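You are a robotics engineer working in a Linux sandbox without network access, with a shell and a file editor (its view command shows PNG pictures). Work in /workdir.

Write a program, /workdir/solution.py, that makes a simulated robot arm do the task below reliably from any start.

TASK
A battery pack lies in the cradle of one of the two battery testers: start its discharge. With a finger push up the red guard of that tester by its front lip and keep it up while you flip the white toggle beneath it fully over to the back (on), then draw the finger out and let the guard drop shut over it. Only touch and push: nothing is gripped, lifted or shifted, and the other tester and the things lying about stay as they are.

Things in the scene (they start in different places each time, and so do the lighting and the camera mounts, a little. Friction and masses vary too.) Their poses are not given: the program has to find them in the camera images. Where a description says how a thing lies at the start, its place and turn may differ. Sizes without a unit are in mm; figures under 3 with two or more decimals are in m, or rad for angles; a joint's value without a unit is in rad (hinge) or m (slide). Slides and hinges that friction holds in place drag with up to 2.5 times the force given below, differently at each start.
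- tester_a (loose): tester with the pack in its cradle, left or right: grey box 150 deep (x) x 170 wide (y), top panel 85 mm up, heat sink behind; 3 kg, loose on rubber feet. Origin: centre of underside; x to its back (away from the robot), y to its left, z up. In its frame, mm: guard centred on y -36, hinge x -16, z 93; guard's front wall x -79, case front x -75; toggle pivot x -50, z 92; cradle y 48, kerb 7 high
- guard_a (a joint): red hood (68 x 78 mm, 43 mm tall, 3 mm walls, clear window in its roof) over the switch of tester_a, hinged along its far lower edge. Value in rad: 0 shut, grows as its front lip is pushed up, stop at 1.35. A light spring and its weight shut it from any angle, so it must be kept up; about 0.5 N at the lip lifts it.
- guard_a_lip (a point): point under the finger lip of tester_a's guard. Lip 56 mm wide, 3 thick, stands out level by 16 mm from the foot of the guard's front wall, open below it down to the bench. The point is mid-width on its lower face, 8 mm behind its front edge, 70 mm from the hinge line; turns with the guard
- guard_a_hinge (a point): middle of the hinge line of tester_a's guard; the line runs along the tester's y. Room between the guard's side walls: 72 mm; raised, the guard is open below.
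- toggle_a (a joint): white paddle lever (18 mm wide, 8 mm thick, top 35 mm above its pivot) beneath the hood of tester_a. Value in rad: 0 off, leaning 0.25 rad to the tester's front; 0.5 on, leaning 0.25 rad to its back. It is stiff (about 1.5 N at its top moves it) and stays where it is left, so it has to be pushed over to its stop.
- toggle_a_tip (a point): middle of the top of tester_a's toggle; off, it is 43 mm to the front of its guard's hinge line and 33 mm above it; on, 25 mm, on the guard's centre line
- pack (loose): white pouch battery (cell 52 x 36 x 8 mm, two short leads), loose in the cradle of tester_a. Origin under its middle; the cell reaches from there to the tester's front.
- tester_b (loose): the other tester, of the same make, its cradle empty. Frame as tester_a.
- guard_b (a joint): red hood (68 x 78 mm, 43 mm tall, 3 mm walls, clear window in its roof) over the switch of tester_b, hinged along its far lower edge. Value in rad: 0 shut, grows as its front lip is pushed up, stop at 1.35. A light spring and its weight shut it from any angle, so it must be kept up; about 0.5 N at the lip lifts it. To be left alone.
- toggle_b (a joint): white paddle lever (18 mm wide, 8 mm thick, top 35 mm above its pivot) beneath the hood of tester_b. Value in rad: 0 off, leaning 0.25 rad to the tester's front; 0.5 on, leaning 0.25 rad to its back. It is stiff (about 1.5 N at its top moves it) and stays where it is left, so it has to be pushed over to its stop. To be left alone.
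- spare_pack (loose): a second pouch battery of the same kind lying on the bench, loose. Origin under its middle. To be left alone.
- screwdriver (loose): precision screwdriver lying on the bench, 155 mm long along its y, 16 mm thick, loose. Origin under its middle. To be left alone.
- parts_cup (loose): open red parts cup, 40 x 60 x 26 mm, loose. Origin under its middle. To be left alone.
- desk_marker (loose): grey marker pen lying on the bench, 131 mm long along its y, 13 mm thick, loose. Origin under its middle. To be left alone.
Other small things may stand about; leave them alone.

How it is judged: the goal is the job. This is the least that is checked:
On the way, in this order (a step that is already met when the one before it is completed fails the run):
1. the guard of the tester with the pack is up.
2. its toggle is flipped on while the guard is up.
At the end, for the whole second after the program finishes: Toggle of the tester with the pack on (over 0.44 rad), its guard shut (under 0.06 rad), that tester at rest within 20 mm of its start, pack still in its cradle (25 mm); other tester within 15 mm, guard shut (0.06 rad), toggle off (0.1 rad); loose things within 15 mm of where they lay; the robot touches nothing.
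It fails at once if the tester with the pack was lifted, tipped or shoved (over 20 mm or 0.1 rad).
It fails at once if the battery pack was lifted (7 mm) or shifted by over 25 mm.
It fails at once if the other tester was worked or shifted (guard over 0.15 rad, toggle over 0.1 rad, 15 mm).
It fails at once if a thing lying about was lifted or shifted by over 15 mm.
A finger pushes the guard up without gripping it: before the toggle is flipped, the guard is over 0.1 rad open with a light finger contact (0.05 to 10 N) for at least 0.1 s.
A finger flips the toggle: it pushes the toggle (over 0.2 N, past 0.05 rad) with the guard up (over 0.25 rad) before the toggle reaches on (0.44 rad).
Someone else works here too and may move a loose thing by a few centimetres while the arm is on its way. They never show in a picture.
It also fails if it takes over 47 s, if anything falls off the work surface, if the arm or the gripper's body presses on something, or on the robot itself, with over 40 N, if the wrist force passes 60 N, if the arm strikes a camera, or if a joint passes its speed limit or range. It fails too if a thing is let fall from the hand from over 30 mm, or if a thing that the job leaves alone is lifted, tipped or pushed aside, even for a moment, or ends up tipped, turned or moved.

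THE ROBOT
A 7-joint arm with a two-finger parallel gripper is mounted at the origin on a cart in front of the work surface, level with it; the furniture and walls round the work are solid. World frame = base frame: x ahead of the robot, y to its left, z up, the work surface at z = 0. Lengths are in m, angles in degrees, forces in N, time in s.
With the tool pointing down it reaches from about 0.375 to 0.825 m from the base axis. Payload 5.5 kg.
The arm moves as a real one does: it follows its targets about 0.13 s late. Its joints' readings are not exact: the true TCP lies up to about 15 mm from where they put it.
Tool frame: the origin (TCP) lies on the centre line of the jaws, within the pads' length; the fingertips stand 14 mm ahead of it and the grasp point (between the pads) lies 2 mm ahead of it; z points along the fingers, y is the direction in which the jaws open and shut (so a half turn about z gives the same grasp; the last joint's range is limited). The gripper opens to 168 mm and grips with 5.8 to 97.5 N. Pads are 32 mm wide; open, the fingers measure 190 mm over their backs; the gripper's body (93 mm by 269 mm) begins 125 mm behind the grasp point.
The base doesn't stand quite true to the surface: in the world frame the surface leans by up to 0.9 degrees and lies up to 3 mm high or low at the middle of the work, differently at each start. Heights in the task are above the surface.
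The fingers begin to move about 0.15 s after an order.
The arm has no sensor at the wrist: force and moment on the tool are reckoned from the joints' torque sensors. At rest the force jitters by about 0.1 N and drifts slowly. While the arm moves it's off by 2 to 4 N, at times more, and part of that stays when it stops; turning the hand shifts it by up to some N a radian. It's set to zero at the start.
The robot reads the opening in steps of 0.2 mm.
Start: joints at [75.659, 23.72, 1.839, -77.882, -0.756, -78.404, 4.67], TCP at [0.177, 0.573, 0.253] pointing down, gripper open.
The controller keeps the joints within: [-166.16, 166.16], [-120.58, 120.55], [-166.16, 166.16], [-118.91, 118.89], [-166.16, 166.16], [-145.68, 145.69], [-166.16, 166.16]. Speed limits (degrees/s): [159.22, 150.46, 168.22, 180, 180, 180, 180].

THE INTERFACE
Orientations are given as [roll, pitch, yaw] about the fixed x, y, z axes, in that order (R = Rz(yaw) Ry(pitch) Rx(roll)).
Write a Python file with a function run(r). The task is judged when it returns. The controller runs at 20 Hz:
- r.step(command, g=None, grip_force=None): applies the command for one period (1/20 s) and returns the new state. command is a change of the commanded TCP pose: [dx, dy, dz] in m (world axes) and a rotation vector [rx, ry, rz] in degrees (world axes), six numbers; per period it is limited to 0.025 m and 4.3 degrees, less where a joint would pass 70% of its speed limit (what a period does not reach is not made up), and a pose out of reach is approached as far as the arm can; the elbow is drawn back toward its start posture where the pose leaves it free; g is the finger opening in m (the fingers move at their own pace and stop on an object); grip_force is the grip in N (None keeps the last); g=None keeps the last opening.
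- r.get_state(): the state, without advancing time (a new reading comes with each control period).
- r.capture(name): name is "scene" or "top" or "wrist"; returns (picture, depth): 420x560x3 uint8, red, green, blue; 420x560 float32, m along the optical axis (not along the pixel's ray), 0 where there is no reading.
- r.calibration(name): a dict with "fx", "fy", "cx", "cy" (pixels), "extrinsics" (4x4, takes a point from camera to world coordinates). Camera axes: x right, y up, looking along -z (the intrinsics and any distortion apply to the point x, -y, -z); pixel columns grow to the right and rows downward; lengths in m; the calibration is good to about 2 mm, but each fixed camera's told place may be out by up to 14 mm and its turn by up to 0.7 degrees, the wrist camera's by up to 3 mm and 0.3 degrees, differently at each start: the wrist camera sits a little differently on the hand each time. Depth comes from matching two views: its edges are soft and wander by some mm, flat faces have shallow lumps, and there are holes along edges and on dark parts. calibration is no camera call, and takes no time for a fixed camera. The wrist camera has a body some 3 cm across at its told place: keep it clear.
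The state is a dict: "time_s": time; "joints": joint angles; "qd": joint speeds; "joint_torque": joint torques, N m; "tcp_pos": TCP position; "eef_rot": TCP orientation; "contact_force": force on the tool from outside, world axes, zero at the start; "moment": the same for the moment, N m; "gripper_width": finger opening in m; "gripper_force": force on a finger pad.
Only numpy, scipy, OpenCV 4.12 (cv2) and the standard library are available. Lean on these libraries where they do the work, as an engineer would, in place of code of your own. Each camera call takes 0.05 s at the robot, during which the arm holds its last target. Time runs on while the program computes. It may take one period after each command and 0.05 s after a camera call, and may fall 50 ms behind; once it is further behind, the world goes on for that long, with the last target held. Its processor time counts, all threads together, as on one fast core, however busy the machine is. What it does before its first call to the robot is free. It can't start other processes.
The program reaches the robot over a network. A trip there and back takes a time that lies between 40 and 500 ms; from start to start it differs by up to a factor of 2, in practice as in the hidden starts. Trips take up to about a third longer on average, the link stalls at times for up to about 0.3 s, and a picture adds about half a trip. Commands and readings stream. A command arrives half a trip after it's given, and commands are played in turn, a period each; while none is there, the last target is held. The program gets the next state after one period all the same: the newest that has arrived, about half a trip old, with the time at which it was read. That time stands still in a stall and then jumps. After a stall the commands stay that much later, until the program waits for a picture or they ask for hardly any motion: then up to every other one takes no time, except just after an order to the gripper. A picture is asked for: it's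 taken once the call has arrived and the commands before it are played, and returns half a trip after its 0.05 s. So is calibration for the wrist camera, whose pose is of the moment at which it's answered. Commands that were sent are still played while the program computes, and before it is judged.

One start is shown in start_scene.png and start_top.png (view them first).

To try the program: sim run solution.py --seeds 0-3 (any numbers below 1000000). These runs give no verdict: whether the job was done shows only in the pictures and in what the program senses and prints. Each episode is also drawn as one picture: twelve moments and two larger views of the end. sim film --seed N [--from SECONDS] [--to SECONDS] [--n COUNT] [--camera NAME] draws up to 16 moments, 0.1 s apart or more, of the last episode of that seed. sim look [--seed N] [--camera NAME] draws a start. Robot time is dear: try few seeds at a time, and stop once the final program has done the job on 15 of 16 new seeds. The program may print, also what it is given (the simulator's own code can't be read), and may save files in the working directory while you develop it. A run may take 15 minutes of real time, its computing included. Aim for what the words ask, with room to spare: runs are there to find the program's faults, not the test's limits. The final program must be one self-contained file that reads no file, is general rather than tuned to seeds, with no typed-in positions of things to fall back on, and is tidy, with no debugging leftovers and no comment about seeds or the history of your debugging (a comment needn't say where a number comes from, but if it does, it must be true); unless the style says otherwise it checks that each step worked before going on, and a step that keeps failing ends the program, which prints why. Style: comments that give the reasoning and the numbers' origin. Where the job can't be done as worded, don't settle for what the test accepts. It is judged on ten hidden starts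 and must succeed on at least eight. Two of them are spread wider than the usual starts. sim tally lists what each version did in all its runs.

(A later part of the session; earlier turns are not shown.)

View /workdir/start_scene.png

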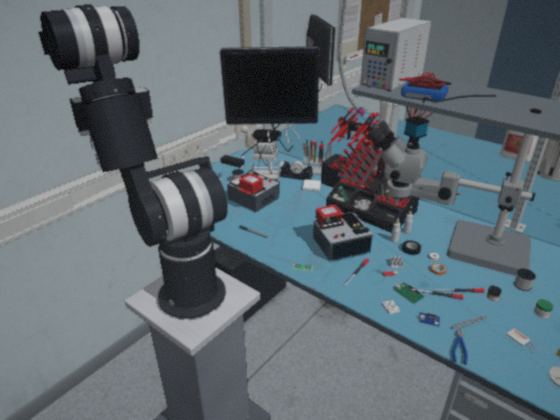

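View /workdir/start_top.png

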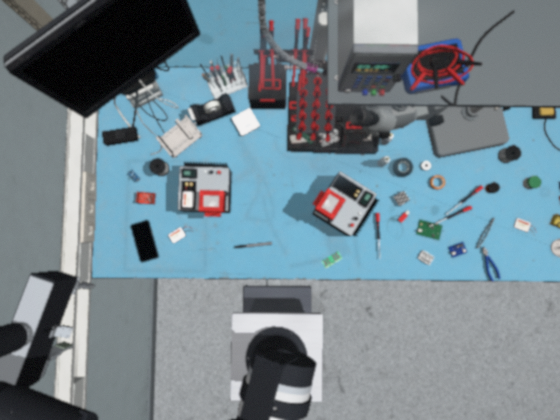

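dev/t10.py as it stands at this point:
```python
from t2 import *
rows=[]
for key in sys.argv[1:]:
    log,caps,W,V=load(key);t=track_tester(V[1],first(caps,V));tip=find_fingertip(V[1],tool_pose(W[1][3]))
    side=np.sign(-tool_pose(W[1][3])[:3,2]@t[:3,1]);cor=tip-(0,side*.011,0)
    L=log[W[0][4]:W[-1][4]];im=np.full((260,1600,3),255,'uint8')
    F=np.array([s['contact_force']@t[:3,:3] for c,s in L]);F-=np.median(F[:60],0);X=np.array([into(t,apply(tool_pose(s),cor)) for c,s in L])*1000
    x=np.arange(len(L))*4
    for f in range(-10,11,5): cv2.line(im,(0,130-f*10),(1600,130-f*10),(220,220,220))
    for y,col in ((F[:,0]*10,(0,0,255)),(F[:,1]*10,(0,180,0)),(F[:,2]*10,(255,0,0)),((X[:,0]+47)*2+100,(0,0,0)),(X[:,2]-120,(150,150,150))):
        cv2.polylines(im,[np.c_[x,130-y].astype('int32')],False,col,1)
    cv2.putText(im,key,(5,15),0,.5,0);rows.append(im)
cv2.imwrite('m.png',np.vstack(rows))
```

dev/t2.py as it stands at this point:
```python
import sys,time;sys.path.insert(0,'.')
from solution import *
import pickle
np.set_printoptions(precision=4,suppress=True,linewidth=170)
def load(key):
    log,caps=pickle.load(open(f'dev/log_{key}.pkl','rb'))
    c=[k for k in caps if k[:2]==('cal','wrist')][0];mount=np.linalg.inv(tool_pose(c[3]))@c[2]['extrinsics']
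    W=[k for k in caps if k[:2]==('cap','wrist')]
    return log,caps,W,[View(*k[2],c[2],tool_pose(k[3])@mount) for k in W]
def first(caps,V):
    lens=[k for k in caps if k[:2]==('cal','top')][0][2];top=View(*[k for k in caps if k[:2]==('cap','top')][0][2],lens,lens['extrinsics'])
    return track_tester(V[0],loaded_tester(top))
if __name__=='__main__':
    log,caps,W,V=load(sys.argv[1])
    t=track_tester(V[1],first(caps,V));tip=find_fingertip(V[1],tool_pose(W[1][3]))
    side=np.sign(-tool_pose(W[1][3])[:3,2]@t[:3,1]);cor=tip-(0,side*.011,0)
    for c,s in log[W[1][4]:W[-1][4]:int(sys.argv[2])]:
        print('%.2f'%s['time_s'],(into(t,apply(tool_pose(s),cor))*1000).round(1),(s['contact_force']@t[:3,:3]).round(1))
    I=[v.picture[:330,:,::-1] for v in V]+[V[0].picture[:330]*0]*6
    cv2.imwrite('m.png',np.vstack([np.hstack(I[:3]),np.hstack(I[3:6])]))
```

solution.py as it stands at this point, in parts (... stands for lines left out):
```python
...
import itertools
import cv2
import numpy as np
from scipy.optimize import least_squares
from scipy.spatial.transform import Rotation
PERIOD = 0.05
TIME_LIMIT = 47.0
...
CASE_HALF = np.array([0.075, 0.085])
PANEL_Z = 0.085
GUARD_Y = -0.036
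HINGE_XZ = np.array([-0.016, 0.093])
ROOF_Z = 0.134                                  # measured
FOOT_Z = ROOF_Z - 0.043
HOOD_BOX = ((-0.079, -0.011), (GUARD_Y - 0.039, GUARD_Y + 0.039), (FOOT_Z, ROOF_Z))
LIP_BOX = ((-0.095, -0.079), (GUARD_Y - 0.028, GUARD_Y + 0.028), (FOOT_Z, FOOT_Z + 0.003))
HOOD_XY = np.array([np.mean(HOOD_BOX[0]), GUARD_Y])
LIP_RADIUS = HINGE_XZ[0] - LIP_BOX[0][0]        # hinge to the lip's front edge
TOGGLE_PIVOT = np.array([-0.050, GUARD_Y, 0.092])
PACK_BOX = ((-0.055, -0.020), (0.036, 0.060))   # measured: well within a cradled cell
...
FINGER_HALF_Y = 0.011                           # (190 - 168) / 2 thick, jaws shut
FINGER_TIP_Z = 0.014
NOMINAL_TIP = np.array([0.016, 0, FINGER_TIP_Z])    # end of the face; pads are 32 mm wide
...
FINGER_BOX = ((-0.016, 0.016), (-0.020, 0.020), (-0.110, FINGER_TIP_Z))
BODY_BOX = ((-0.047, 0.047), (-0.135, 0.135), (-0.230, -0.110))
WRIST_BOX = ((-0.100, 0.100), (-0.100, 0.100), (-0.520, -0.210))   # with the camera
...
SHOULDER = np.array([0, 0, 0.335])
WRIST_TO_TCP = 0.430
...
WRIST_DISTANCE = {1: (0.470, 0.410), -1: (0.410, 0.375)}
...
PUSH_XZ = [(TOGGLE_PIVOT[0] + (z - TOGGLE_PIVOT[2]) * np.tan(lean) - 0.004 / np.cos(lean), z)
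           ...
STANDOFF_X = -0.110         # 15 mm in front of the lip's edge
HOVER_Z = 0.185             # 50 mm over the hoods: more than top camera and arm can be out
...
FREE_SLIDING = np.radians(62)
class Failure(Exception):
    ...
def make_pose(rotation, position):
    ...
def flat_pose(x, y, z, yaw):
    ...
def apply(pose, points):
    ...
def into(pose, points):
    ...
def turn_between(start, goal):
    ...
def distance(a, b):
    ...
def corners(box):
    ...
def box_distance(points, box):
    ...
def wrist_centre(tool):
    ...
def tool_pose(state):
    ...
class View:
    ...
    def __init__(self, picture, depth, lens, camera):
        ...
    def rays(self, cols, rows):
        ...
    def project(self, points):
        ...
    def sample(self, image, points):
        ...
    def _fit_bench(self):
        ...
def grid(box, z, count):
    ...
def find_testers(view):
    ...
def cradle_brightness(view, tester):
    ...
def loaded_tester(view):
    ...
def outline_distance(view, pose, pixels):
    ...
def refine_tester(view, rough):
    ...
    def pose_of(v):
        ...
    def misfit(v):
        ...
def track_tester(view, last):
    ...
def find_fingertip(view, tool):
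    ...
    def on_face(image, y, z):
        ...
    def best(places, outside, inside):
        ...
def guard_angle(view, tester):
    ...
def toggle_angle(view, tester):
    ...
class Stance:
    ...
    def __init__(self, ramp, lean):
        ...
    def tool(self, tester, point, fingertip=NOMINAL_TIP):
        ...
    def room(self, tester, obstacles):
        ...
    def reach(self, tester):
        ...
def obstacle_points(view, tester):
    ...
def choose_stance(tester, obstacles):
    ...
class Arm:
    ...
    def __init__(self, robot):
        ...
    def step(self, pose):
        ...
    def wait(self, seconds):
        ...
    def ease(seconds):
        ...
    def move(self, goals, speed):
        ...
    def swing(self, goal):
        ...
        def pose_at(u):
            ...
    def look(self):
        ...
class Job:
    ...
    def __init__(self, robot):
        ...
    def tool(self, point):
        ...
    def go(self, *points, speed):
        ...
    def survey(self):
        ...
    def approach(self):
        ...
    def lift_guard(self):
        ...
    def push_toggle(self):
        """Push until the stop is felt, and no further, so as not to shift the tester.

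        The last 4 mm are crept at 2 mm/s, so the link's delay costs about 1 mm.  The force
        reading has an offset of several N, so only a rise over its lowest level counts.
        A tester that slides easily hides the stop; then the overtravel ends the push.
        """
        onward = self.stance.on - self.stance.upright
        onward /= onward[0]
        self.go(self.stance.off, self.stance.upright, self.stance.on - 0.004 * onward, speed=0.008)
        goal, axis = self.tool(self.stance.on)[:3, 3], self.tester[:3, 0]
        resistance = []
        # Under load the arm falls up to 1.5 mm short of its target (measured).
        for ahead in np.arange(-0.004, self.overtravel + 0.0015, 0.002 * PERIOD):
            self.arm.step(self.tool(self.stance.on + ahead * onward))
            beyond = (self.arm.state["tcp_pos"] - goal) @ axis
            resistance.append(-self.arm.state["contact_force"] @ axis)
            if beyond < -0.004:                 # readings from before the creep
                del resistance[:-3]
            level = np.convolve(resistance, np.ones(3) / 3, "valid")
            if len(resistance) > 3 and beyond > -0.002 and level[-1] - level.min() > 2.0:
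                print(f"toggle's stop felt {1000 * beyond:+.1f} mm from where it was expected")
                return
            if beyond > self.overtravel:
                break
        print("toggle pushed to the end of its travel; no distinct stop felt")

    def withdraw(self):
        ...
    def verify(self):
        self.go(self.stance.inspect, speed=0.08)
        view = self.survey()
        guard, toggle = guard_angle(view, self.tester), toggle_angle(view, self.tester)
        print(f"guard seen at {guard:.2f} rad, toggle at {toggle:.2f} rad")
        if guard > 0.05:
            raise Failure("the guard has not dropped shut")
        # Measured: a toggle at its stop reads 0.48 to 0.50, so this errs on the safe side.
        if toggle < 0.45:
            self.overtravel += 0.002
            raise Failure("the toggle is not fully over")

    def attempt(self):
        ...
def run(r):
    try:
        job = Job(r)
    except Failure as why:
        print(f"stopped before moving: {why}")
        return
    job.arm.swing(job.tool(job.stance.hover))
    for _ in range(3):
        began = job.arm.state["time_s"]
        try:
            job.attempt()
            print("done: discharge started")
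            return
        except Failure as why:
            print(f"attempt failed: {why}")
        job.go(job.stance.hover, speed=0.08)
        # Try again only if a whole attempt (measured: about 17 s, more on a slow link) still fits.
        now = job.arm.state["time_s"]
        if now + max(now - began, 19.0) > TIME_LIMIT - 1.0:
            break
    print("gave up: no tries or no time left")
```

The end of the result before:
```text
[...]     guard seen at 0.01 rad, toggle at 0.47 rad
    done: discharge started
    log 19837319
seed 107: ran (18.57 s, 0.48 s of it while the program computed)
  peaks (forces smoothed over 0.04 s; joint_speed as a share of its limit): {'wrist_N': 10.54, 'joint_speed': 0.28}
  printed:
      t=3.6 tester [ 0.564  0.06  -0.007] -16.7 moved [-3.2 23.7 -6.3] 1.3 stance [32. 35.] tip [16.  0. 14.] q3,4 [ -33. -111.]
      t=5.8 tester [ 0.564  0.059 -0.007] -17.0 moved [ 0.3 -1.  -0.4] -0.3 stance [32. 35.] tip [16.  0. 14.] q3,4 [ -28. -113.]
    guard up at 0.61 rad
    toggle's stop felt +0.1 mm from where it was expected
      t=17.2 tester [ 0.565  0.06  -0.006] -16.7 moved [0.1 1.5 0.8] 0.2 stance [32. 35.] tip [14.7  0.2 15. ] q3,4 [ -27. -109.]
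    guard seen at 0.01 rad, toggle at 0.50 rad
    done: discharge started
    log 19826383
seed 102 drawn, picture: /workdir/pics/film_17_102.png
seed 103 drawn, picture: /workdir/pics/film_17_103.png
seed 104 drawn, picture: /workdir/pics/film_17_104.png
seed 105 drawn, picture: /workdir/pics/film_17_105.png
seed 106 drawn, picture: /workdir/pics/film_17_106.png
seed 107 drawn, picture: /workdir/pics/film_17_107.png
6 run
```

```bash
cd /workdir; python3 dev/t10.py 19837319 19792829 19792396 19792455; python3 dev/t2.py 19837319 2 >/tmp/o; cp m.png m1.png;  python3 dev/t10.py 19837319 19792829 19792396 19792455; sed -n 38,85p /tmp/o
```

View /workdir/m.png

```text
11.32 [-64.7 -39.2 115.6] [-0.6 -3.5  2.4]
11.41 [-64.1 -39.1 115.6] [-0.6 -3.   1.7]
11.51 [-63.3 -39.  115.6] [-0.4 -3.4  1.8]
11.61 [-62.6 -38.9 115.7] [ 0.1 -3.   1.6]
11.69 [-62.1 -38.7 115.9] [-0.  -3.8  1.5]
11.81 [-61.6 -38.5 116.5] [ 0.2 -3.7  1.8]
11.91 [-61.1 -38.5 117. ] [-1.1 -2.6 -0.9]
12.01 [-60.3 -38.9 117.8] [-1.7 -0.5 -0.5]
12.11 [-59.  -39.5 118.9] [-1.7 -0.7  0.5]
12.16 [-58.3 -39.6 119.4] [-1.9 -1.6  1.1]
12.31 [-56.4 -39.6 120.7] [-2.7 -2.5 -0.2]
12.41 [-55.4 -39.5 121. ] [-1.7 -2.   0.5]
12.51 [-54.7 -39.5 121. ] [-2.  -2.   1.6]
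12.61 [-53.9 -39.5 120.9] [-2.2 -2.3  2.8]
12.70 [-53.2 -39.4 120.9] [-1.9 -3.1  3.8]
12.80 [-52.6 -39.3 120.7] [-1.8 -2.7  4.2]
12.91 [-52.1 -39.2 120.6] [-2.2 -2.8  4.4]
13.00 [-51.7 -39.  120.6] [-2.  -3.   4.6]
13.08 [-51.3 -38.9 120.5] [-1.6 -3.6  4.1]
13.21 [-51.  -38.9 120.5] [-1.1 -2.7  4.4]
13.30 [-51.1 -39.1 120.5] [-0.3 -1.8  3.5]
13.40 [-51.1 -39.4 120.6] [0.3 0.4 2.7]
13.52 [-51.  -39.7 120.7] [-0.6  0.8  3.1]
13.61 [-51.1 -39.7 120.5] [-1.3  0.1  4. ]
13.70 [-51.1 -39.7 120.4] [-1.3 -0.1  4.6]
13.81 [-51.  -39.7 120.3] [-2.1 -0.4  5.6]
13.91 [-50.9 -39.7 120.2] [-2.3 -0.7  5.9]
14.01 [-50.7 -39.6 120. ] [-2.4 -1.1  5.7]
14.10 [-50.6 -39.6 120. ] [-2.4 -1.1  5.7]
14.21 [-50.4 -39.6 119.9] [-2.8 -1.6  5.1]
14.30 [-50.1 -39.6 119.9] [-3.  -2.2  4.7]
14.41 [-50.  -39.5 119.8] [-3.1 -2.1  5.5]
14.51 [-49.8 -39.5 119.7] [-3.2 -2.1  5.5]
14.61 [-49.5 -39.4 119.7] [-2.7 -2.3  5.5]
14.72 [-49.3 -39.4 119.6] [-2.7 -2.6  5.3]
14.80 [-49.1 -39.4 119.6] [-2.2 -3.3  5.4]
14.89 [-49.  -39.3 119.5] [-2.3 -3.4  5.3]
15.01 [-48.7 -39.3 119.5] [-2.4 -3.2  5. ]
15.11 [-48.8 -39.3 119.4] [-1.  -2.8  4. ]
15.21 [-49.8 -39.3 119.2] [ 0.8 -2.4  1.6]
15.32 [-52.3 -39.6 118.8] [ 1.  -1.4  1.5]
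15.42 [-55.5 -40.2 118.4] [-0.  -0.7  1.8]
15.50 [-58.9 -39.3 118.4] [ 0.9 -0.5  1. ]
15.62 [-66.2 -39.3 117.9] [ 0.3 -2.7  1.8]
15.71 [-72.7 -39.5 117.4] [ 0.6 -1.4  0.8]
15.81 [-79.2 -40.  116.4] [ 0.8 -1.5  1.4]
15.91 [-84.7 -39.8 114.1] [ 0.7 -1.6  2.3]
16.01 [-89.2 -38.  109.7] [ 1.8 -1.7  2.4]
```

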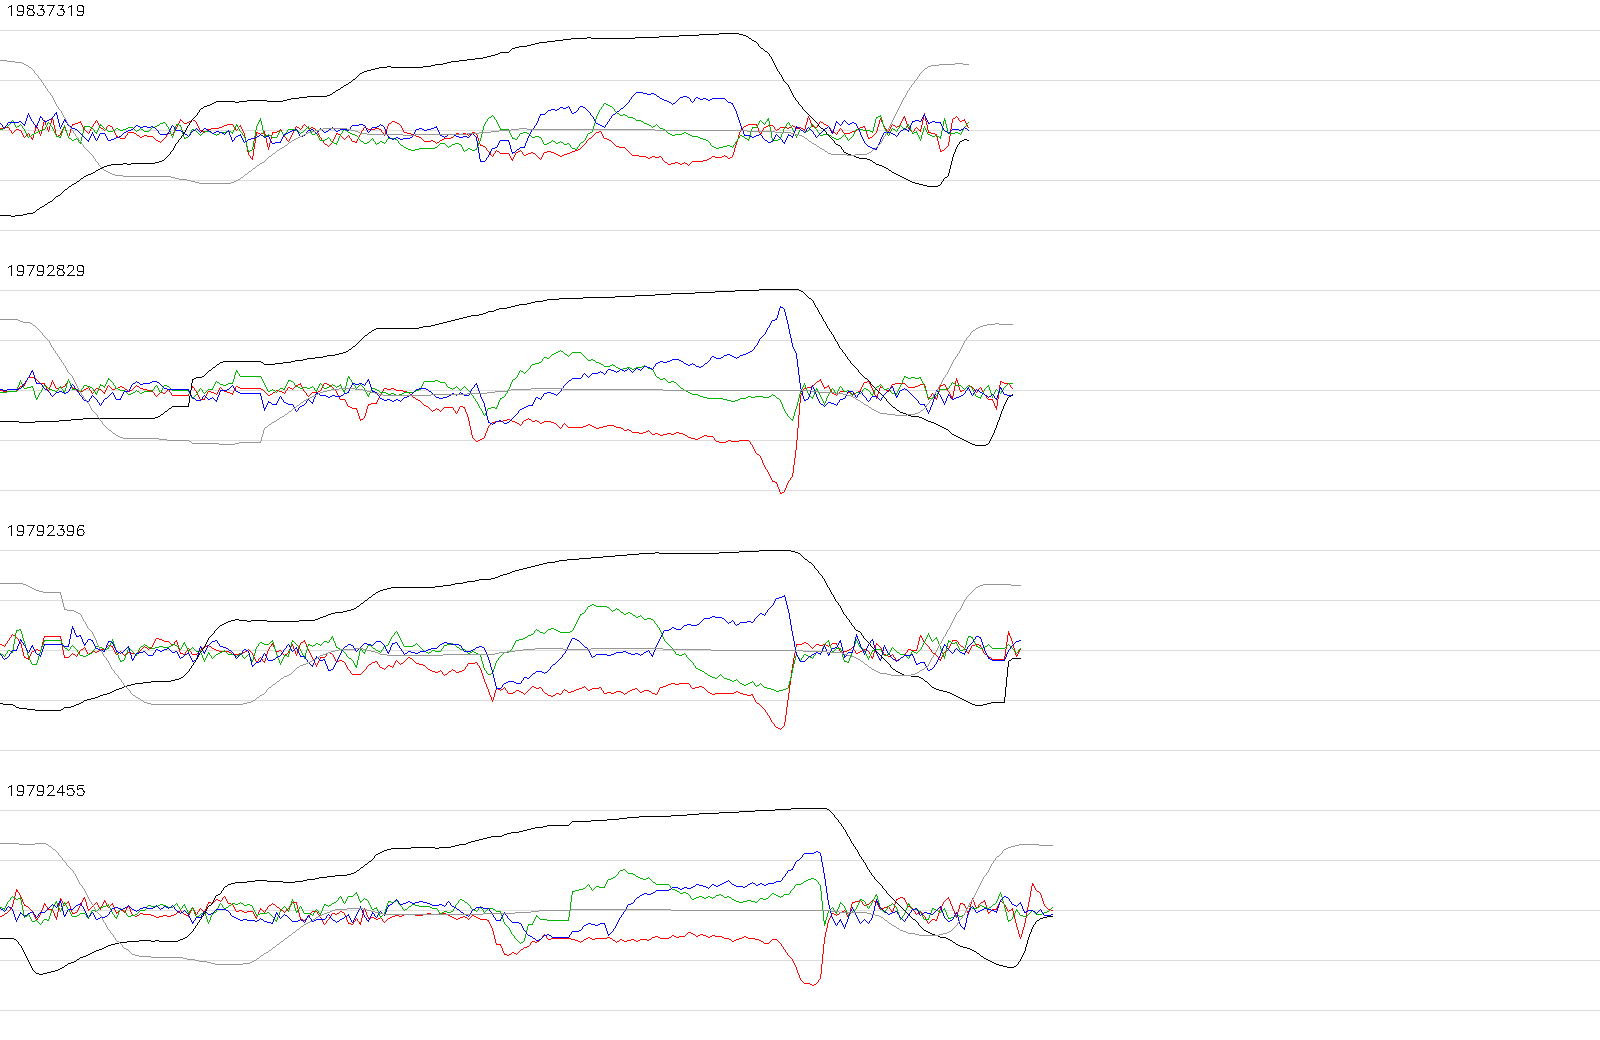

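```bash
cd /workdir; python3 - <<'E'
s=open('solution.py').read()
def rep(a,b):
    global s
    assert s.count(a)==1,a
    s=s.replace(a,b)
def between(a,b,new):
    global s
    i=s.index(a);j=s.index(b,i) if b else len(s)
    s=s[:i]+new+s[j:]
between("            if beyond < -0.004:","                print(f\"toggle's stop",'''            rise = np.mean(resistance[-2:]) - np.median(resistance[-20:])
            # Measured: the stop adds 2 N in about 0.3 s, within 1 mm of where it is expected.
            if beyond > -0.0012 and rise > 2.0:
''')
rep("so only a rise over its lowest level counts.","so only a rise over the last second counts.")
rep('''reads 0.48 to 0.50, so this errs on the safe side.
        if toggle < 0.45:''','''reads 0.485 to 0.505.
        if toggle < 0.47:''')
rep("(measured: about 17 s, more on a slow link)","(measured: about 15 s, more on a slow link)")
open('solution.py','w').write(s)
E
cat > dev/fault.py <<'E'

_n={'k':0}
_push=Job.push_toggle;_lift=Job.lift_guard
def _p(self):
    if self.stance.side<0 and not _n['k']:
        _n['k']=1;print('INJECT short push');self.go(self.stance.off,self.stance.upright,speed=.008);return
    _push(self)
def _l(self):
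    if self.stance.side>0 and not _n['k']:
        _n['k']=1;print('INJECT tester estimate 20 mm too near');self.tester=self.tester@flat_pose(-.02,0,0,0)
    _lift(self)
Job.push_toggle=_p;Job.lift_guard=_l
E
cat solution.py dev/foot.py dev/fault.py > dev/faulty.py; sim run dev/faulty.py --seeds 106,107; cat solution.py
```

```text
seed 106: ran (31.91 s, 1.58 s of it while the program computed)
  peaks (forces smoothed over 0.04 s; joint_speed as a share of its limit): {'wrist_N': 9.09, 'joint_speed': 0.28}
  printed:
      t=5.1 tester [ 0.559 -0.089  0.001] 27.7 moved [10.3 12.3  0.3] 1.7 stance [ 32. -10.] tip [16.  0. 14.] q3,4 [ -13. -104.]
      t=7.1 tester [ 0.56  -0.089  0.   ] 27.6 moved [ 0.9 -0.2 -0.4] -0.1 stance [ 32. -10.] tip [16.  0. 14.] q3,4 [  -7. -110.]
    guard up at 0.62 rad
    INJECT short push
      t=15.7 tester [ 0.56  -0.089 -0.   ] 27.9 moved [-0.2 -0.1 -0.2] 0.2 stance [ 32. -10.] tip [15.5  0.  10.4] q3,4 [  -3. -105.]
    guard seen at 0.01 rad, toggle at 0.25 rad
    attempt failed: the toggle is not fully over
      t=17.0 tester [ 0.56 -0.09  0.  ] 27.6 moved [-0.3 -0.2  0.3] -0.3 stance [ 32. -10.] tip [15.5  0.  10.4] q3,4 [  -3. -106.]
      t=19.1 tester [ 0.56 -0.09  0.  ] 27.7 moved [ 0.3 -0.  -0. ] 0.1 stance [ 32. -10.] tip [15.5  0.  10.4] q3,4 [  -0. -111.]
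    guard up at 0.61 rad
    toggle's stop felt -0.3 mm from where it was expected
      t=30.3 tester [ 0.56 -0.09 -0.  ] 27.4 moved [-0.2 -0.5 -0.5] -0.3 stance [ 32. -10.] tip [15.4  0.  10.8] q3,4 [  -0. -106.]
    guard seen at 0.01 rad, toggle at 0.50 rad
    done: discharge started
    log 20045039
seed 107: ran (27.38 s, 1.1 s of it while the program computed)
  peaks (forces smoothed over 0.04 s; joint_speed as a share of its limit): {'wrist_N': 10.47, 'joint_speed': 0.28}
  printed:
      t=3.7 tester [ 0.564  0.06  -0.007] -16.7 moved [-2.8 23.5 -6.4] 1.3 stance [32. 35.] tip [16.  0. 14.] q3,4 [ -33. -111.]
      t=6.1 tester [ 0.564  0.059 -0.007] -16.9 moved [-0.  -0.8 -0.2] -0.2 stance [32. 35.] tip [16.  0. 14.] q3,4 [ -28. -113.]
    INJECT tester estimate 20 mm too near
    attempt failed: the guard is not up on the finger (0.02 rad)
      t=11.9 tester [ 0.565  0.06  -0.006] -16.6 moved [20.1  1.5  0.7] 0.3 stance [32. 35.] tip [14.7  0.2 15.2] q3,4 [ -31. -110.]
      t=14.1 tester [ 0.564  0.059 -0.007] -16.9 moved [-0.2 -1.6 -0.8] -0.3 stance [32. 35.] tip [14.7  0.2 15.2] q3,4 [ -28. -112.]
    guard up at 0.61 rad
    toggle's stop felt +0.2 mm from where it was expected
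      t=25.9 tester [ 0.565  0.06  -0.006] -16.5 moved [0.4 1.6 0.9] 0.4 stance [32. 35.] tip [14.8  0.2 15. ] q3,4 [ -27. -109.]
    guard seen at 0.01 rad, toggle at 0.50 rad
    done: discharge started
    log 19983114
seed 106 drawn, picture: /workdir/pics/film_19_106.png
seed 107 drawn, picture: /workdir/pics/film_19_107.png
2 run
"""Start the discharge on the battery tester that holds the pack.

The shut jaws serve as one finger with a flat face.  The face is held as a ramp
that slopes down toward the tester.  Its tip goes under the guard's lip, rises,
and travels in to the toggle while the lip rides up the ramp.  On the way out it
lowers the guard most of the way before letting it drop.

The elbow's range doesn't let the hand lean straight back toward the base this
close to it.  So the hand also leans sideways, within the plane of the ramp:
that moves the wrist outward and changes nothing in the side view of the job.

Units are m, rad, N and s.  Tester frame as in the task: x to its back, y to
its left, z up.  "Measured" marks figures taken from camera pictures or state
readings of this robot; the other sizes are from the task description.
"""
import itertools

import cv2
import numpy as np
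from scipy.optimize import least_squares
from scipy.spatial.transform import Rotation

PERIOD = 0.05
TIME_LIMIT = 47.0

# ---- Tester (tester frame) ----
CASE_HALF = np.array([0.075, 0.085])
PANEL_Z = 0.085
GUARD_Y = -0.036
HINGE_XZ = np.array([-0.016, 0.093])
ROOF_Z = 0.134                                  # measured
FOOT_Z = ROOF_Z - 0.043
HOOD_BOX = ((-0.079, -0.011), (GUARD_Y - 0.039, GUARD_Y + 0.039), (FOOT_Z, ROOF_Z))
LIP_BOX = ((-0.095, -0.079), (GUARD_Y - 0.028, GUARD_Y + 0.028), (FOOT_Z, FOOT_Z + 0.003))
HOOD_XY = np.array([np.mean(HOOD_BOX[0]), GUARD_Y])
LIP_RADIUS = HINGE_XZ[0] - LIP_BOX[0][0]        # hinge to the lip's front edge
TOGGLE_PIVOT = np.array([-0.050, GUARD_Y, 0.092])
PACK_BOX = ((-0.055, -0.020), (0.036, 0.060))   # measured: well within a cradled cell

# ---- Hand (tool frame) ----
FINGER_HALF_Y = 0.011                           # (190 - 168) / 2 thick, jaws shut
FINGER_TIP_Z = 0.014
NOMINAL_TIP = np.array([0.016, 0, FINGER_TIP_Z])    # end of the face; pads are 32 mm wide
# Shut fingers widen to +-20 mm and their carriages start 110 mm up (measured).
FINGER_BOX = ((-0.016, 0.016), (-0.020, 0.020), (-0.110, FINGER_TIP_Z))
BODY_BOX = ((-0.047, 0.047), (-0.135, 0.135), (-0.230, -0.110))
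WRIST_BOX = ((-0.100, 0.100), (-0.100, 0.100), (-0.520, -0.210))   # with the camera

# ---- Arm (from a kinematic model fitted to joint and TCP readings) ----
SHOULDER = np.array([0, 0, 0.335])
WRIST_TO_TCP = 0.430
# Joint 4's range keeps the wrist away from the shoulder.  Nearer than the first figure
# the controller has to swing the elbow aside; the second is as far as I let that go.
# The links' side offsets make them differ with the wrist to the left (1) or right (-1).
WRIST_DISTANCE = {1: (0.470, 0.410), -1: (0.410, 0.375)}

# ---- Path of the fingertip's leading corner (tester frame) ----
# The tester starts to slide at 6 to 10 N (measured), not much more than a stiff toggle
# needs.  So the push rises until the paddle is upright: the lever grows and friction helps
# turn it.  Then it sinks a little, so friction presses the tester down.  It stays 6 mm
# under the paddle's top, which leaves room for height errors.
# Each (x, z) is on the front face of the 8 mm paddle: off, upright, on.
PUSH_XZ = [(TOGGLE_PIVOT[0] + (z - TOGGLE_PIVOT[2]) * np.tan(lean) - 0.004 / np.cos(lean), z)
           for lean, z in ((-0.25, 0.116), (0, 0.121), (0.25, 0.1195))]
STANDOFF_X = -0.110         # 15 mm in front of the lip's edge
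HOVER_Z = 0.185             # 50 mm over the hoods: more than top camera and arm can be out
# The lip slides up the ramp only once guard angle + ramp angle exceeds the friction
# angle; below that it wedges (measured: at 47 degrees).  62 allows friction up to 1.9.
FREE_SLIDING = np.radians(62)


class Failure(Exception):
    """A step did not work; the message says why."""


# ============================ geometry ============================

def make_pose(rotation, position):
    pose = np.eye(4)
    pose[:3, :3], pose[:3, 3] = rotation, position
    return pose


def flat_pose(x, y, z, yaw):
    c, s = np.cos(yaw), np.sin(yaw)
    return make_pose([[c, -s, 0], [s, c, 0], [0, 0, 1]], (x, y, z))


def apply(pose, points):
    return np.asarray(points) @ pose[:3, :3].T + pose[:3, 3]


def into(pose, points):
    """World points expressed in the frame `pose`."""
    return (np.asarray(points) - pose[:3, 3]) @ pose[:3, :3]


def turn_between(start, goal):
    """Rotation vector (world axes) that takes pose `start` to pose `goal`."""
    return Rotation.from_matrix(goal[:3, :3] @ start[:3, :3].T).as_rotvec()


def distance(a, b):
    return np.linalg.norm(a[:3, 3] - b[:3, 3])


def corners(box):
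    return np.array(list(itertools.product(*box)))


def box_distance(points, box):
    """Distance of each point from an axis-aligned box (0 inside); a 2-D box ignores z."""
    low, high = np.array(box).T
    points = points[..., :len(low)]
    return np.linalg.norm(np.maximum(np.maximum(low - points, points - high), 0), axis=-1)


def wrist_centre(tool):
    return apply(tool, (0, 0, -WRIST_TO_TCP))


def tool_pose(state):
    rotation = Rotation.from_euler("xyz", state["eef_rot"], degrees=True)
    return make_pose(rotation.as_matrix(), state["tcp_pos"])


# ============================ seeing ============================

class View:
    """A picture with its depth, as world points and heights above the bench."""

    def __init__(self, picture, depth, lens, camera):
        self.picture, self.lens, self.camera = picture, lens, camera
        self.valid = depth > 0
        rows, cols = np.indices(depth.shape)
        self.points = apply(camera, self.rays(cols, rows) * depth[..., None])
        self.bench = self._fit_bench()
        self.local = into(self.bench, self.points)
        self.height = np.where(self.valid, self.local[..., 2], np.nan)
        red, green, blue = np.moveaxis(picture.astype(np.float32), 2, 0)
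        # A ratio, so that lit and shaded faces of the hood both pass.
        self.red = (red > 1.7 * np.maximum(green, blue)) & (red > 30)

    def rays(self, cols, rows):
        """Camera-frame rays of unit depth through pixels."""
        x = (cols - self.lens["cx"]) / self.lens["fx"]
        y = (self.lens["cy"] - rows) / self.lens["fy"]
        return np.stack([x, y, -np.ones_like(x)], axis=-1)

    def project(self, points):
        x, y, z = np.moveaxis(into(self.camera, points), -1, 0)
        return np.stack([self.lens["cx"] - self.lens["fx"] * x / z,
                         self.lens["cy"] + self.lens["fy"] * y / z], axis=-1)

    def sample(self, image, points):
        """Values of `image` where world points appear; NaN outside the picture."""
        col, row = np.moveaxis(np.rint(self.project(points)).astype(int), -1, 0)
        inside = (col >= 0) & (col < image.shape[1]) & (row >= 0) & (row < image.shape[0])
        return np.where(inside, image[row * inside, col * inside], np.nan)

    def _fit_bench(self):
        """Frame on the bench plane.  It absorbs the bench's lean and the camera's tilt error."""
        points = self.points[::4, ::4][self.valid[::4, ::4]]
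        points = points[(np.abs(points[:, 2]) < 0.045) & (points[:, 0] > 0.25)]
        if len(points) < 200:
            raise Failure("the bench is not in view")
        design = np.c_[points[:, :2], np.ones(len(points))]
        plane = np.array([0, 0, np.median(points[:, 2])])
        for band in (0.015, 0.008, 0.005, 0.003):
            near = np.abs(points[:, 2] - design @ plane) < band
            plane = np.linalg.lstsq(design[near], points[near, 2], rcond=None)[0]
        tilt = Rotation.from_rotvec([plane[1], -plane[0], 0])
        return make_pose(tilt.as_matrix(), (0, 0, plane[2]))


def grid(box, z, count):
    x, y = np.meshgrid(*(np.linspace(*span, count) for span in box[:2]))
    return np.stack([x.ravel(), y.ravel(), np.full(x.size, z)], axis=-1)


def find_testers(view):
    """Rough poses (a few mm and degrees) of the testers in view.

    A hood is a red-rimmed flat patch at roof height.  It sits in a corner of the
    case, so the turn is the one that puts the case's top where the panel is seen.
    """
    level = (np.abs(view.height - ROOF_Z) < 0.008).astype(np.uint8)
    level = cv2.morphologyEx(level, cv2.MORPH_OPEN, np.ones((3, 3), np.uint8))
    count, labels, stats, _ = cv2.connectedComponentsWithStats(level)
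    panel = grid(np.outer(CASE_HALF - 0.008, (-1, 1)), PANEL_Z, 14)
    panel = panel[box_distance(panel, HOOD_BOX[:2]) > 0.008] - (*HOOD_XY, 0)
    # For a turn: panel seen at its height.  Against: something lower.  Hidden: no vote.
    above = view.height - PANEL_Z
    vote = (np.abs(above - 0.004) < 0.014).astype(float) - (above < -0.020)
    yaws = np.radians(np.arange(0, 360, 2))
    testers = []
    for label in range(1, count):
        if stats[label, cv2.CC_STAT_AREA] < 150:
            continue
        patch = labels == label
        centre, size, _ = cv2.minAreaRect(view.local[patch][:, :2].astype(np.float32))
        if not (0.050 < min(size) and max(size) < 0.115 and view.red[patch].mean() > 0.2):
            continue
        trials = np.array([apply(view.bench @ flat_pose(*centre, 0, yaw), panel) for yaw in yaws])
        score = np.nan_to_num(view.sample(vote, trials)).mean(axis=1)
        if score.max() > 0.25:
            # The best turns form a plateau; take its middle.
            yaw = np.angle(np.exp(1j * yaws[score > score.max() - 0.05]).sum())
            testers.append(view.bench @ flat_pose(*centre, 0, yaw) @ flat_pose(*-HOOD_XY, 0, 0))
    return testers


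def cradle_brightness(view, tester):
    """Cradle against panel; measured: about 1.1 with the white pack, 0.2 empty (black)."""
    white = view.picture.min(axis=2)
    bare_panel = ((0.010, 0.035), (-0.065, 0.005))
    cradle, panel = (np.nanmedian(view.sample(white, apply(tester, grid(box, z, 7))))
                     for box, z in ((PACK_BOX, PANEL_Z + 0.010), (bare_panel, PANEL_Z)))
    return np.nan_to_num(cradle / max(panel, 1.0))


def loaded_tester(view):
    """The tester with the pack.  The limits leave room for a shadow halving either patch."""
    testers = sorted(find_testers(view), key=lambda t: -cradle_brightness(view, t))
    first, second = ([cradle_brightness(view, t) for t in testers] + [0, 0])[:2]
    if first < max(0.45, 1.3 * second):
        raise Failure(f"of {len(testers)} testers seen, none clearly holds the pack")
    return testers[0]


def outline_distance(view, pose, pixels):
    """Signed distance (px, outside positive) from the outline of a guard at `pose`."""
    distances = []
    for box in (HOOD_BOX, LIP_BOX):
        shape = view.project(apply(pose, corners(box)))
        shape = shape[cv2.convexHull(shape.astype(np.float32), returnPoints=False).ravel()]
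        edge = np.roll(shape, -1, axis=0) - shape
        normal = edge[:, ::-1] * (1, -1) / np.linalg.norm(edge, axis=1, keepdims=True)
        distances.append((pixels @ normal.T - (shape * normal).sum(axis=1)).max(axis=1))
    return np.minimum(*distances)


def refine_tester(view, rough):
    """Tester pose to about 1 mm: height from the roof's depth, the rest from the
    guard's red outline, which is sharp where the depth's edges are not.
    None if no shut guard fits there."""
    roof = grid(HOOD_XY[:, None] + (-0.022, 0.022), ROOF_Z, 12)
    rise = np.nanmedian(view.sample(view.height, apply(rough, roof))) - ROOF_Z
    red = view.red.astype(np.uint8)
    outlines = cv2.findContours(red, cv2.RETR_EXTERNAL, cv2.CHAIN_APPROX_NONE)[0]
    pixels = np.vstack([np.empty((0, 2))] + [o[:, 0] for o in outlines if len(o) > 60])
    pixels = pixels[np.abs(outline_distance(view, rough, pixels)) < 25]
    if len(pixels) < 100 or not abs(rise) < 0.030:
        return None
    about_hood = rough @ flat_pose(*HOOD_XY, rise, 0)

    def pose_of(v):
        return about_hood @ flat_pose(v[0], v[1], 0, v[2]) @ flat_pose(*-HOOD_XY, 0, 0)

    def misfit(v):
        # The outline's pixels lie half a pixel inside the true edge.
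        return outline_distance(view, pose_of(v), pixels) + 0.5

    shift = np.zeros(3)
    for scale in (4.0, 0.7):
        shift = least_squares(misfit, shift, loss="cauchy", f_scale=scale,
                              x_scale=(0.001, 0.001, 0.02), xtol=1e-4, ftol=1e-4).x
    return pose_of(shift) if np.mean(np.abs(misfit(shift)) < 1.5) > 0.5 else None


def track_tester(view, last):
    """Find the tester again near its `last` pose; someone may have moved it a few cm."""
    # The other tester's centre is at least a case's depth (150 mm) away.
< truncated lines 310-399 >
...r's face from upright.  lean: the sideways angle of the
    finger within that face, positive with the wrist to the tester's left.
    """

    def __init__(self, ramp, lean):
        self.ramp, self.lean = ramp, lean
        self.side = np.sign(lean)
        face = np.array([np.cos(ramp), 0, np.sin(ramp)])
        downhill = np.array([np.sin(ramp), 0, -np.cos(ramp)])
        finger = np.cos(lean) * downhill - np.sin(lean) * np.array([0, 1, 0])
        self.rotation = np.column_stack([face, np.cross(finger, face), finger])
        # The leading corner is aimed 3 mm to the wrist's side of the paddle's middle:
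        # a miss that way still meets the paddle with the end of the finger.
        y = GUARD_Y + 0.003 * self.side
        # The ramp first meets the lip 23 mm up from the leading corner.  That puts the
        # corner 5 to 12 mm behind the lip's edge and at least 8 mm from the case front.
        first_touch = 0.023
        # Lift along the lip's own arc and a little outward, so the lip only ever slips
        # down the ramp (to 11 mm from its end), until it is free to slide up it.
        angles = np.linspace(0, FREE_SLIDING - ramp, 8)
        lip = np.c_[HINGE_XZ[0] - LIP_RADIUS * np.cos(angles), np.full(8, y),
                    FOOT_Z + LIP_RADIUS * np.sin(angles)]
        self.lift = lip + np.linspace(first_touch, 0.011, 8)[:, None] * downhill
        # Low enough that the ramp passes 3.5 mm in front of the lip's edge.
        self.under = self.lift[0] - (0, 0, 0.0035 / np.tan(ramp))
        self.standoff = np.array([STANDOFF_X, y, 0.070])
        self.hover = np.array([STANDOFF_X - 0.015, y, HOVER_Z])
        self.off, self.upright, self.on = (np.array([x, y, z]) for x, z in PUSH_XZ)
        self.ready = self.off - (0.006, 0, 0.001)
        # Out always away from the hinge, so again the lip can't wedge.  It slips off the
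        # fingertip about 10 mm above its rest.
        self.way_out = np.array([[-0.078, y, 0.117], [-0.098, y, 0.096], [STANDOFF_X, y, 0.096]])
        # From here the camera looks steeply through the window, past the fingertip.
        self.inspect = np.array([-0.100, y, HOVER_Z])

    def tool(self, tester, point, fingertip=NOMINAL_TIP):
        """World pose of the tool with the finger's leading (lower) corner at `point`."""
        corner = fingertip - (0, self.side * FINGER_HALF_Y, 0)
        return tester @ make_pose(self.rotation, point - self.rotation @ corner)

    def room(self, tester, obstacles):
        """Least clearance along the job, as a share of what is wanted.

        Body and wrist want 45 mm from other things, which may be moved after the top
        picture; 20 mm from this tester, which is tracked.  The fingers want 20 mm.
        """
        own = apply(tester, np.vstack([grid(np.outer(CASE_HALF, (-1, 1)), PANEL_Z + 0.015, 12),
                                       grid(HOOD_BOX, ROOF_Z, 6)]))
        least = np.inf
        for point in (self.standoff, self.under, self.on, self.inspect):
            tool = self.tool(tester, point)
            points = into(tool, obstacles)
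            least = min(least, box_distance(points, BODY_BOX).min() / 0.045,
                        box_distance(points, WRIST_BOX).min() / 0.045,
                        box_distance(points, FINGER_BOX).min() / 0.020,
                        box_distance(into(tool, own), BODY_BOX).min() / 0.020)
        return least

    def reach(self, tester):
        """1 or more where the arm reaches with ease, down to 0 at the nearest it may come."""
        easy, nearest = WRIST_DISTANCE[self.side]
        span = min(np.linalg.norm(wrist_centre(self.tool(tester, point)) - SHOULDER)
                   for point in (self.standoff, self.hover))
        return (span - nearest) / (easy - nearest)


def obstacle_points(view, tester):
    """What the top camera sees round `tester`, one point per 12 mm cell."""
    points = view.points[view.valid]
    # The bench begins about 0.27 m out; the waiting arm is nearer than 0.34 m (measured).
    points = points[points[:, 0] > np.where(points[:, 2] > 0.17, 0.34, 0.25)]
    local = into(tester, points)
    other = box_distance(local, np.outer(CASE_HALF + 0.030, (-1, 1))) > 0
    points = points[other & (local[:, 0] < 0.20) & (np.abs(local[:, 1]) < 0.60)]
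    cells = np.floor(points / 0.012).astype(np.int64) @ (1_000_000, 1_000, 1)
    return points[np.unique(cells, return_index=True)[1]]


def choose_stance(tester, obstacles):
    """The best compromise of a flat ramp, little lean, easy reach and room.

    A ramp more upright than 12 degrees would hardly get under the lip; one flatter than
    32 degrees, or much lean, brings the finger's heel or the gripper's body down.
    Costs are in degrees of lean; running short of room weighs most.
    """
    options = []
    for ramp, lean, side in itertools.product(range(32, 11, -4), range(10, 51, 5), (-1, 1)):
        stance = Stance(np.radians(ramp), side * np.radians(lean))
        reach = stance.reach(tester)
        if reach > 0:
            options.append((lean + (32 - ramp) * (1 + (32 - ramp) / 10) + 50 * max(0, 1 - reach), stance))
    best, best_cost = None, np.inf
    for cost, stance in sorted(options, key=lambda option: option[0]):
        if cost >= best_cost:
            break
        room = stance.room(tester, obstacles)
        cost += 100 * max(0, 1 - room)
        if room > 0.25 and cost < best_cost:
            best, best_cost = stance, cost
    if best is None:
        raise Failure("no way to hold the hand has both reach and room at this tester")
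    return best


# ============================ moving ============================

class Arm:
    """Smooth moves to absolute poses, on top of the controller's per-period changes."""

    def __init__(self, robot):
        self.robot = robot
        self.lens = robot.calibration("wrist")
        self.state = robot.get_state()
        self.target = tool_pose(self.state)
        self.mount = np.linalg.inv(self.target) @ np.array(self.lens["extrinsics"])

    def step(self, pose):
        change = np.r_[pose[:3, 3] - self.target[:3, 3], np.degrees(turn_between(self.target, pose))]
        self.state = self.robot.step(change.tolist(), g=0.0, grip_force=15.0)
        self.target = pose

    def wait(self, seconds):
        for _ in range(round(seconds / PERIOD)):
            self.step(self.target)

    @staticmethod
    def ease(seconds):
        """Share of the way after each period; starts and ends at rest, peaks at 1.5 x mean."""
        u = np.linspace(0, 1, max(4, round(seconds / PERIOD)) + 1)[1:]
        return u * u * (3 - 2 * u)

    def move(self, goals, speed):
        """Move through the poses `goals` without stopping, at a mean `speed`,
        turning to the last one's attitude at no more than 0.6 rad/s on average."""
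        start, turn = self.target, turn_between(self.target, goals[-1])
        path = np.array([pose[:3, 3] for pose in (start, *goals)])
        length = np.r_[0, np.cumsum(np.linalg.norm(np.diff(path, axis=0), axis=1))]
        for u in self.ease(max(length[-1] / speed, np.linalg.norm(turn) / 0.6)):
            rotation = Rotation.from_rotvec(u * turn).as_matrix() @ start[:3, :3]
            self.step(make_pose(rotation, [np.interp(u * length[-1], length, c) for c in path.T]))

    def swing(self, goal):
        """Long move with the wrist on an arc round the base, so the elbow never folds up,
        and the fingertips arched 50 mm above the straight line."""
        start, turn = self.target, turn_between(self.target, goal)
        wrists = np.array([wrist_centre(start), wrist_centre(goal)])
        radius, bearing = np.hypot(*wrists.T[:2]), np.arctan2(wrists[:, 1], wrists[:, 0])

        def pose_at(u):
            rotation = Rotation.from_rotvec(u * turn).as_matrix() @ start[:3, :3]
            r, b, z = (np.interp(u, (0, 1), v) for v in (radius, bearing, (start[2, 3], goal[2, 3])))
            xy = r * np.array([np.cos(b), np.sin(b)]) + WRIST_TO_TCP * rotation[:2, 2]
            return make_pose(rotation, (*xy, z + 0.2 * u * (1 - u)))

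        length = np.linalg.norm(np.diff([pose_at(u)[:3, 3] for u in np.linspace(0, 1, 11)], axis=0),
                                axis=1).sum()
        # Peaks of 0.4 m/s and 60 deg/s stay below what one period may ask for.
        seconds = max(length / 0.27, np.linalg.norm(turn) / 0.7, np.ptp(bearing) / 0.7, 1.0)
        for u in self.ease(seconds):
            self.step(pose_at(u))

    def look(self):
        """Wrist view with the arm at rest.  Later moves start from the pose read here,
        which drops anything the controller left out on the way."""
        self.wait(0.4)                          # three times the arm's lag
        picture, depth = self.robot.capture("wrist")
        self.state = self.robot.get_state()
        self.target = tool_pose(self.state)
        return View(picture, depth, self.lens, self.target @ self.mount)


# ============================ the job ============================

class Job:
    """The steps of the task.  Each checks its result and raises Failure if it is wrong."""

    def __init__(self, robot):
        self.arm = Arm(robot)
        lens = robot.calibration("top")
        top = View(*robot.capture("top"), lens, np.array(lens["extrinsics"]))
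        self.tester = loaded_tester(top)
        self.obstacles = obstacle_points(top, self.tester)
        # The bench is at z = 0 to a few mm; the rest of its height is the top camera's error.
        self.obstacles[:, 2] -= self.tester[2, 3]
        self.tester[2, 3] = 0
        self.stance = choose_stance(self.tester, self.obstacles)
        self.fingertip = NOMINAL_TIP
        self.overtravel = 0.0012                # measured: how far off the stop's place can be

    def tool(self, point):
        return self.stance.tool(self.tester, point, self.fingertip)

    def go(self, *points, speed):
        self.arm.move([self.tool(point) for point in points], speed)

    def survey(self):
        """Locate the tester with the wrist camera, which cancels the arm's own position error."""
        view = self.arm.look()
        self.tester = track_tester(view, self.tester)
        return view

    def approach(self):
        """From above the tester to just in front of the lip, with both measured from there."""
        view = self.survey()
        # The median with the nominal tip as a third vote drops one bad sighting.
        sightings = [NOMINAL_TIP, find_fingertip(view, self.arm.target)]
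        if self.stance.reach(self.tester) < 0:
            self.stance = choose_stance(self.tester, self.obstacles)
            self.arm.swing(self.tool(self.stance.hover))
            self.survey()
        # Line up overhead first if the tester is far from where it was expected.
        if distance(self.arm.target, self.tool(self.stance.hover)) > 0.015:
            self.go(self.stance.hover, speed=0.08)
        for _ in range(3):
            self.go(self.stance.standoff, speed=0.09)
            view = self.survey()
            sightings.append(find_fingertip(view, self.arm.target))
            self.fingertip = np.median(sightings, axis=0)
            goal = self.tool(self.stance.standoff)
            if (distance(self.arm.target, goal) < 0.008
                    and np.linalg.norm(turn_between(self.arm.target, goal)) < 0.05):
                return
        raise Failure("the finger does not come to rest in front of the lip")

    def lift_guard(self):
        self.go(self.stance.under, speed=0.04)
        self.go(*self.stance.lift, speed=0.04)
        self.go(self.stance.ready, speed=0.025)
        angle = guard_angle(self.arm.look(), self.tester)
        # By the geometry it stands at 0.6 to 0.8 rad here, depending on the ramp.
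        if angle < 0.45:
            raise Failure(f"the guard is not up on the finger ({angle:.2f} rad)")
        print(f"guard up at {angle:.2f} rad")

    def push_toggle(self):
        """Push until the stop is felt, and no further, so as not to shift the tester.

        The last 4 mm are crept at 2 mm/s, so the link's delay costs about 1 mm.  The force
        reading has an offset of several N, so only a rise over the last second counts.
        A tester that slides easily hides the stop; then the overtravel ends the push.
        """
        onward = self.stance.on - self.stance.upright
        onward /= onward[0]
        self.go(self.stance.off, self.stance.upright, self.stance.on - 0.004 * onward, speed=0.008)
        goal, axis = self.tool(self.stance.on)[:3, 3], self.tester[:3, 0]
        resistance = []
        # Under load the arm falls up to 1.5 mm short of its target (measured).
        for ahead in np.arange(-0.004, self.overtravel + 0.0015, 0.002 * PERIOD):
            self.arm.step(self.tool(self.stance.on + ahead * onward))
            beyond = (self.arm.state["tcp_pos"] - goal) @ axis
            resistance.append(-self.arm.state["contact_force"] @ axis)
            rise = np.mean(resistance[-2:]) - np.median(resistance[-20:])
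            # Measured: the stop adds 2 N in about 0.3 s, within 1 mm of where it is expected.
            if beyond > -0.0012 and rise > 2.0:
                print(f"toggle's stop felt {1000 * beyond:+.1f} mm from where it was expected")
                return
            if beyond > self.overtravel:
                break
        print("toggle pushed to the end of its travel; no distinct stop felt")

    def withdraw(self):
        self.go(*self.stance.way_out, speed=0.045)
        self.go(self.stance.hover, speed=0.10)

    def verify(self):
        self.go(self.stance.inspect, speed=0.08)
        view = self.survey()
        guard, toggle = guard_angle(view, self.tester), toggle_angle(view, self.tester)
        print(f"guard seen at {guard:.2f} rad, toggle at {toggle:.2f} rad")
        if guard > 0.05:
            raise Failure("the guard has not dropped shut")
        # Measured: a toggle at its stop reads 0.485 to 0.505.
        if toggle < 0.47:
            self.overtravel += 0.002
            raise Failure("the toggle is not fully over")

    def attempt(self):
        self.approach()
        try:
            self.lift_guard()
            self.push_toggle()
        finally:
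            self.withdraw()
        self.verify()


def run(r):
    try:
        job = Job(r)
    except Failure as why:
        print(f"stopped before moving: {why}")
        return
    job.arm.swing(job.tool(job.stance.hover))
    for _ in range(3):
        began = job.arm.state["time_s"]
        try:
            job.attempt()
            print("done: discharge started")
            return
        except Failure as why:
            print(f"attempt failed: {why}")
        job.go(job.stance.hover, speed=0.08)
        # Try again only if a whole attempt (measured: about 15 s, more on a slow link) still fits.
        now = job.arm.state["time_s"]
        if now + max(now - began, 19.0) > TIME_LIMIT - 1.0:
            break
    print("gave up: no tries or no time left")
```

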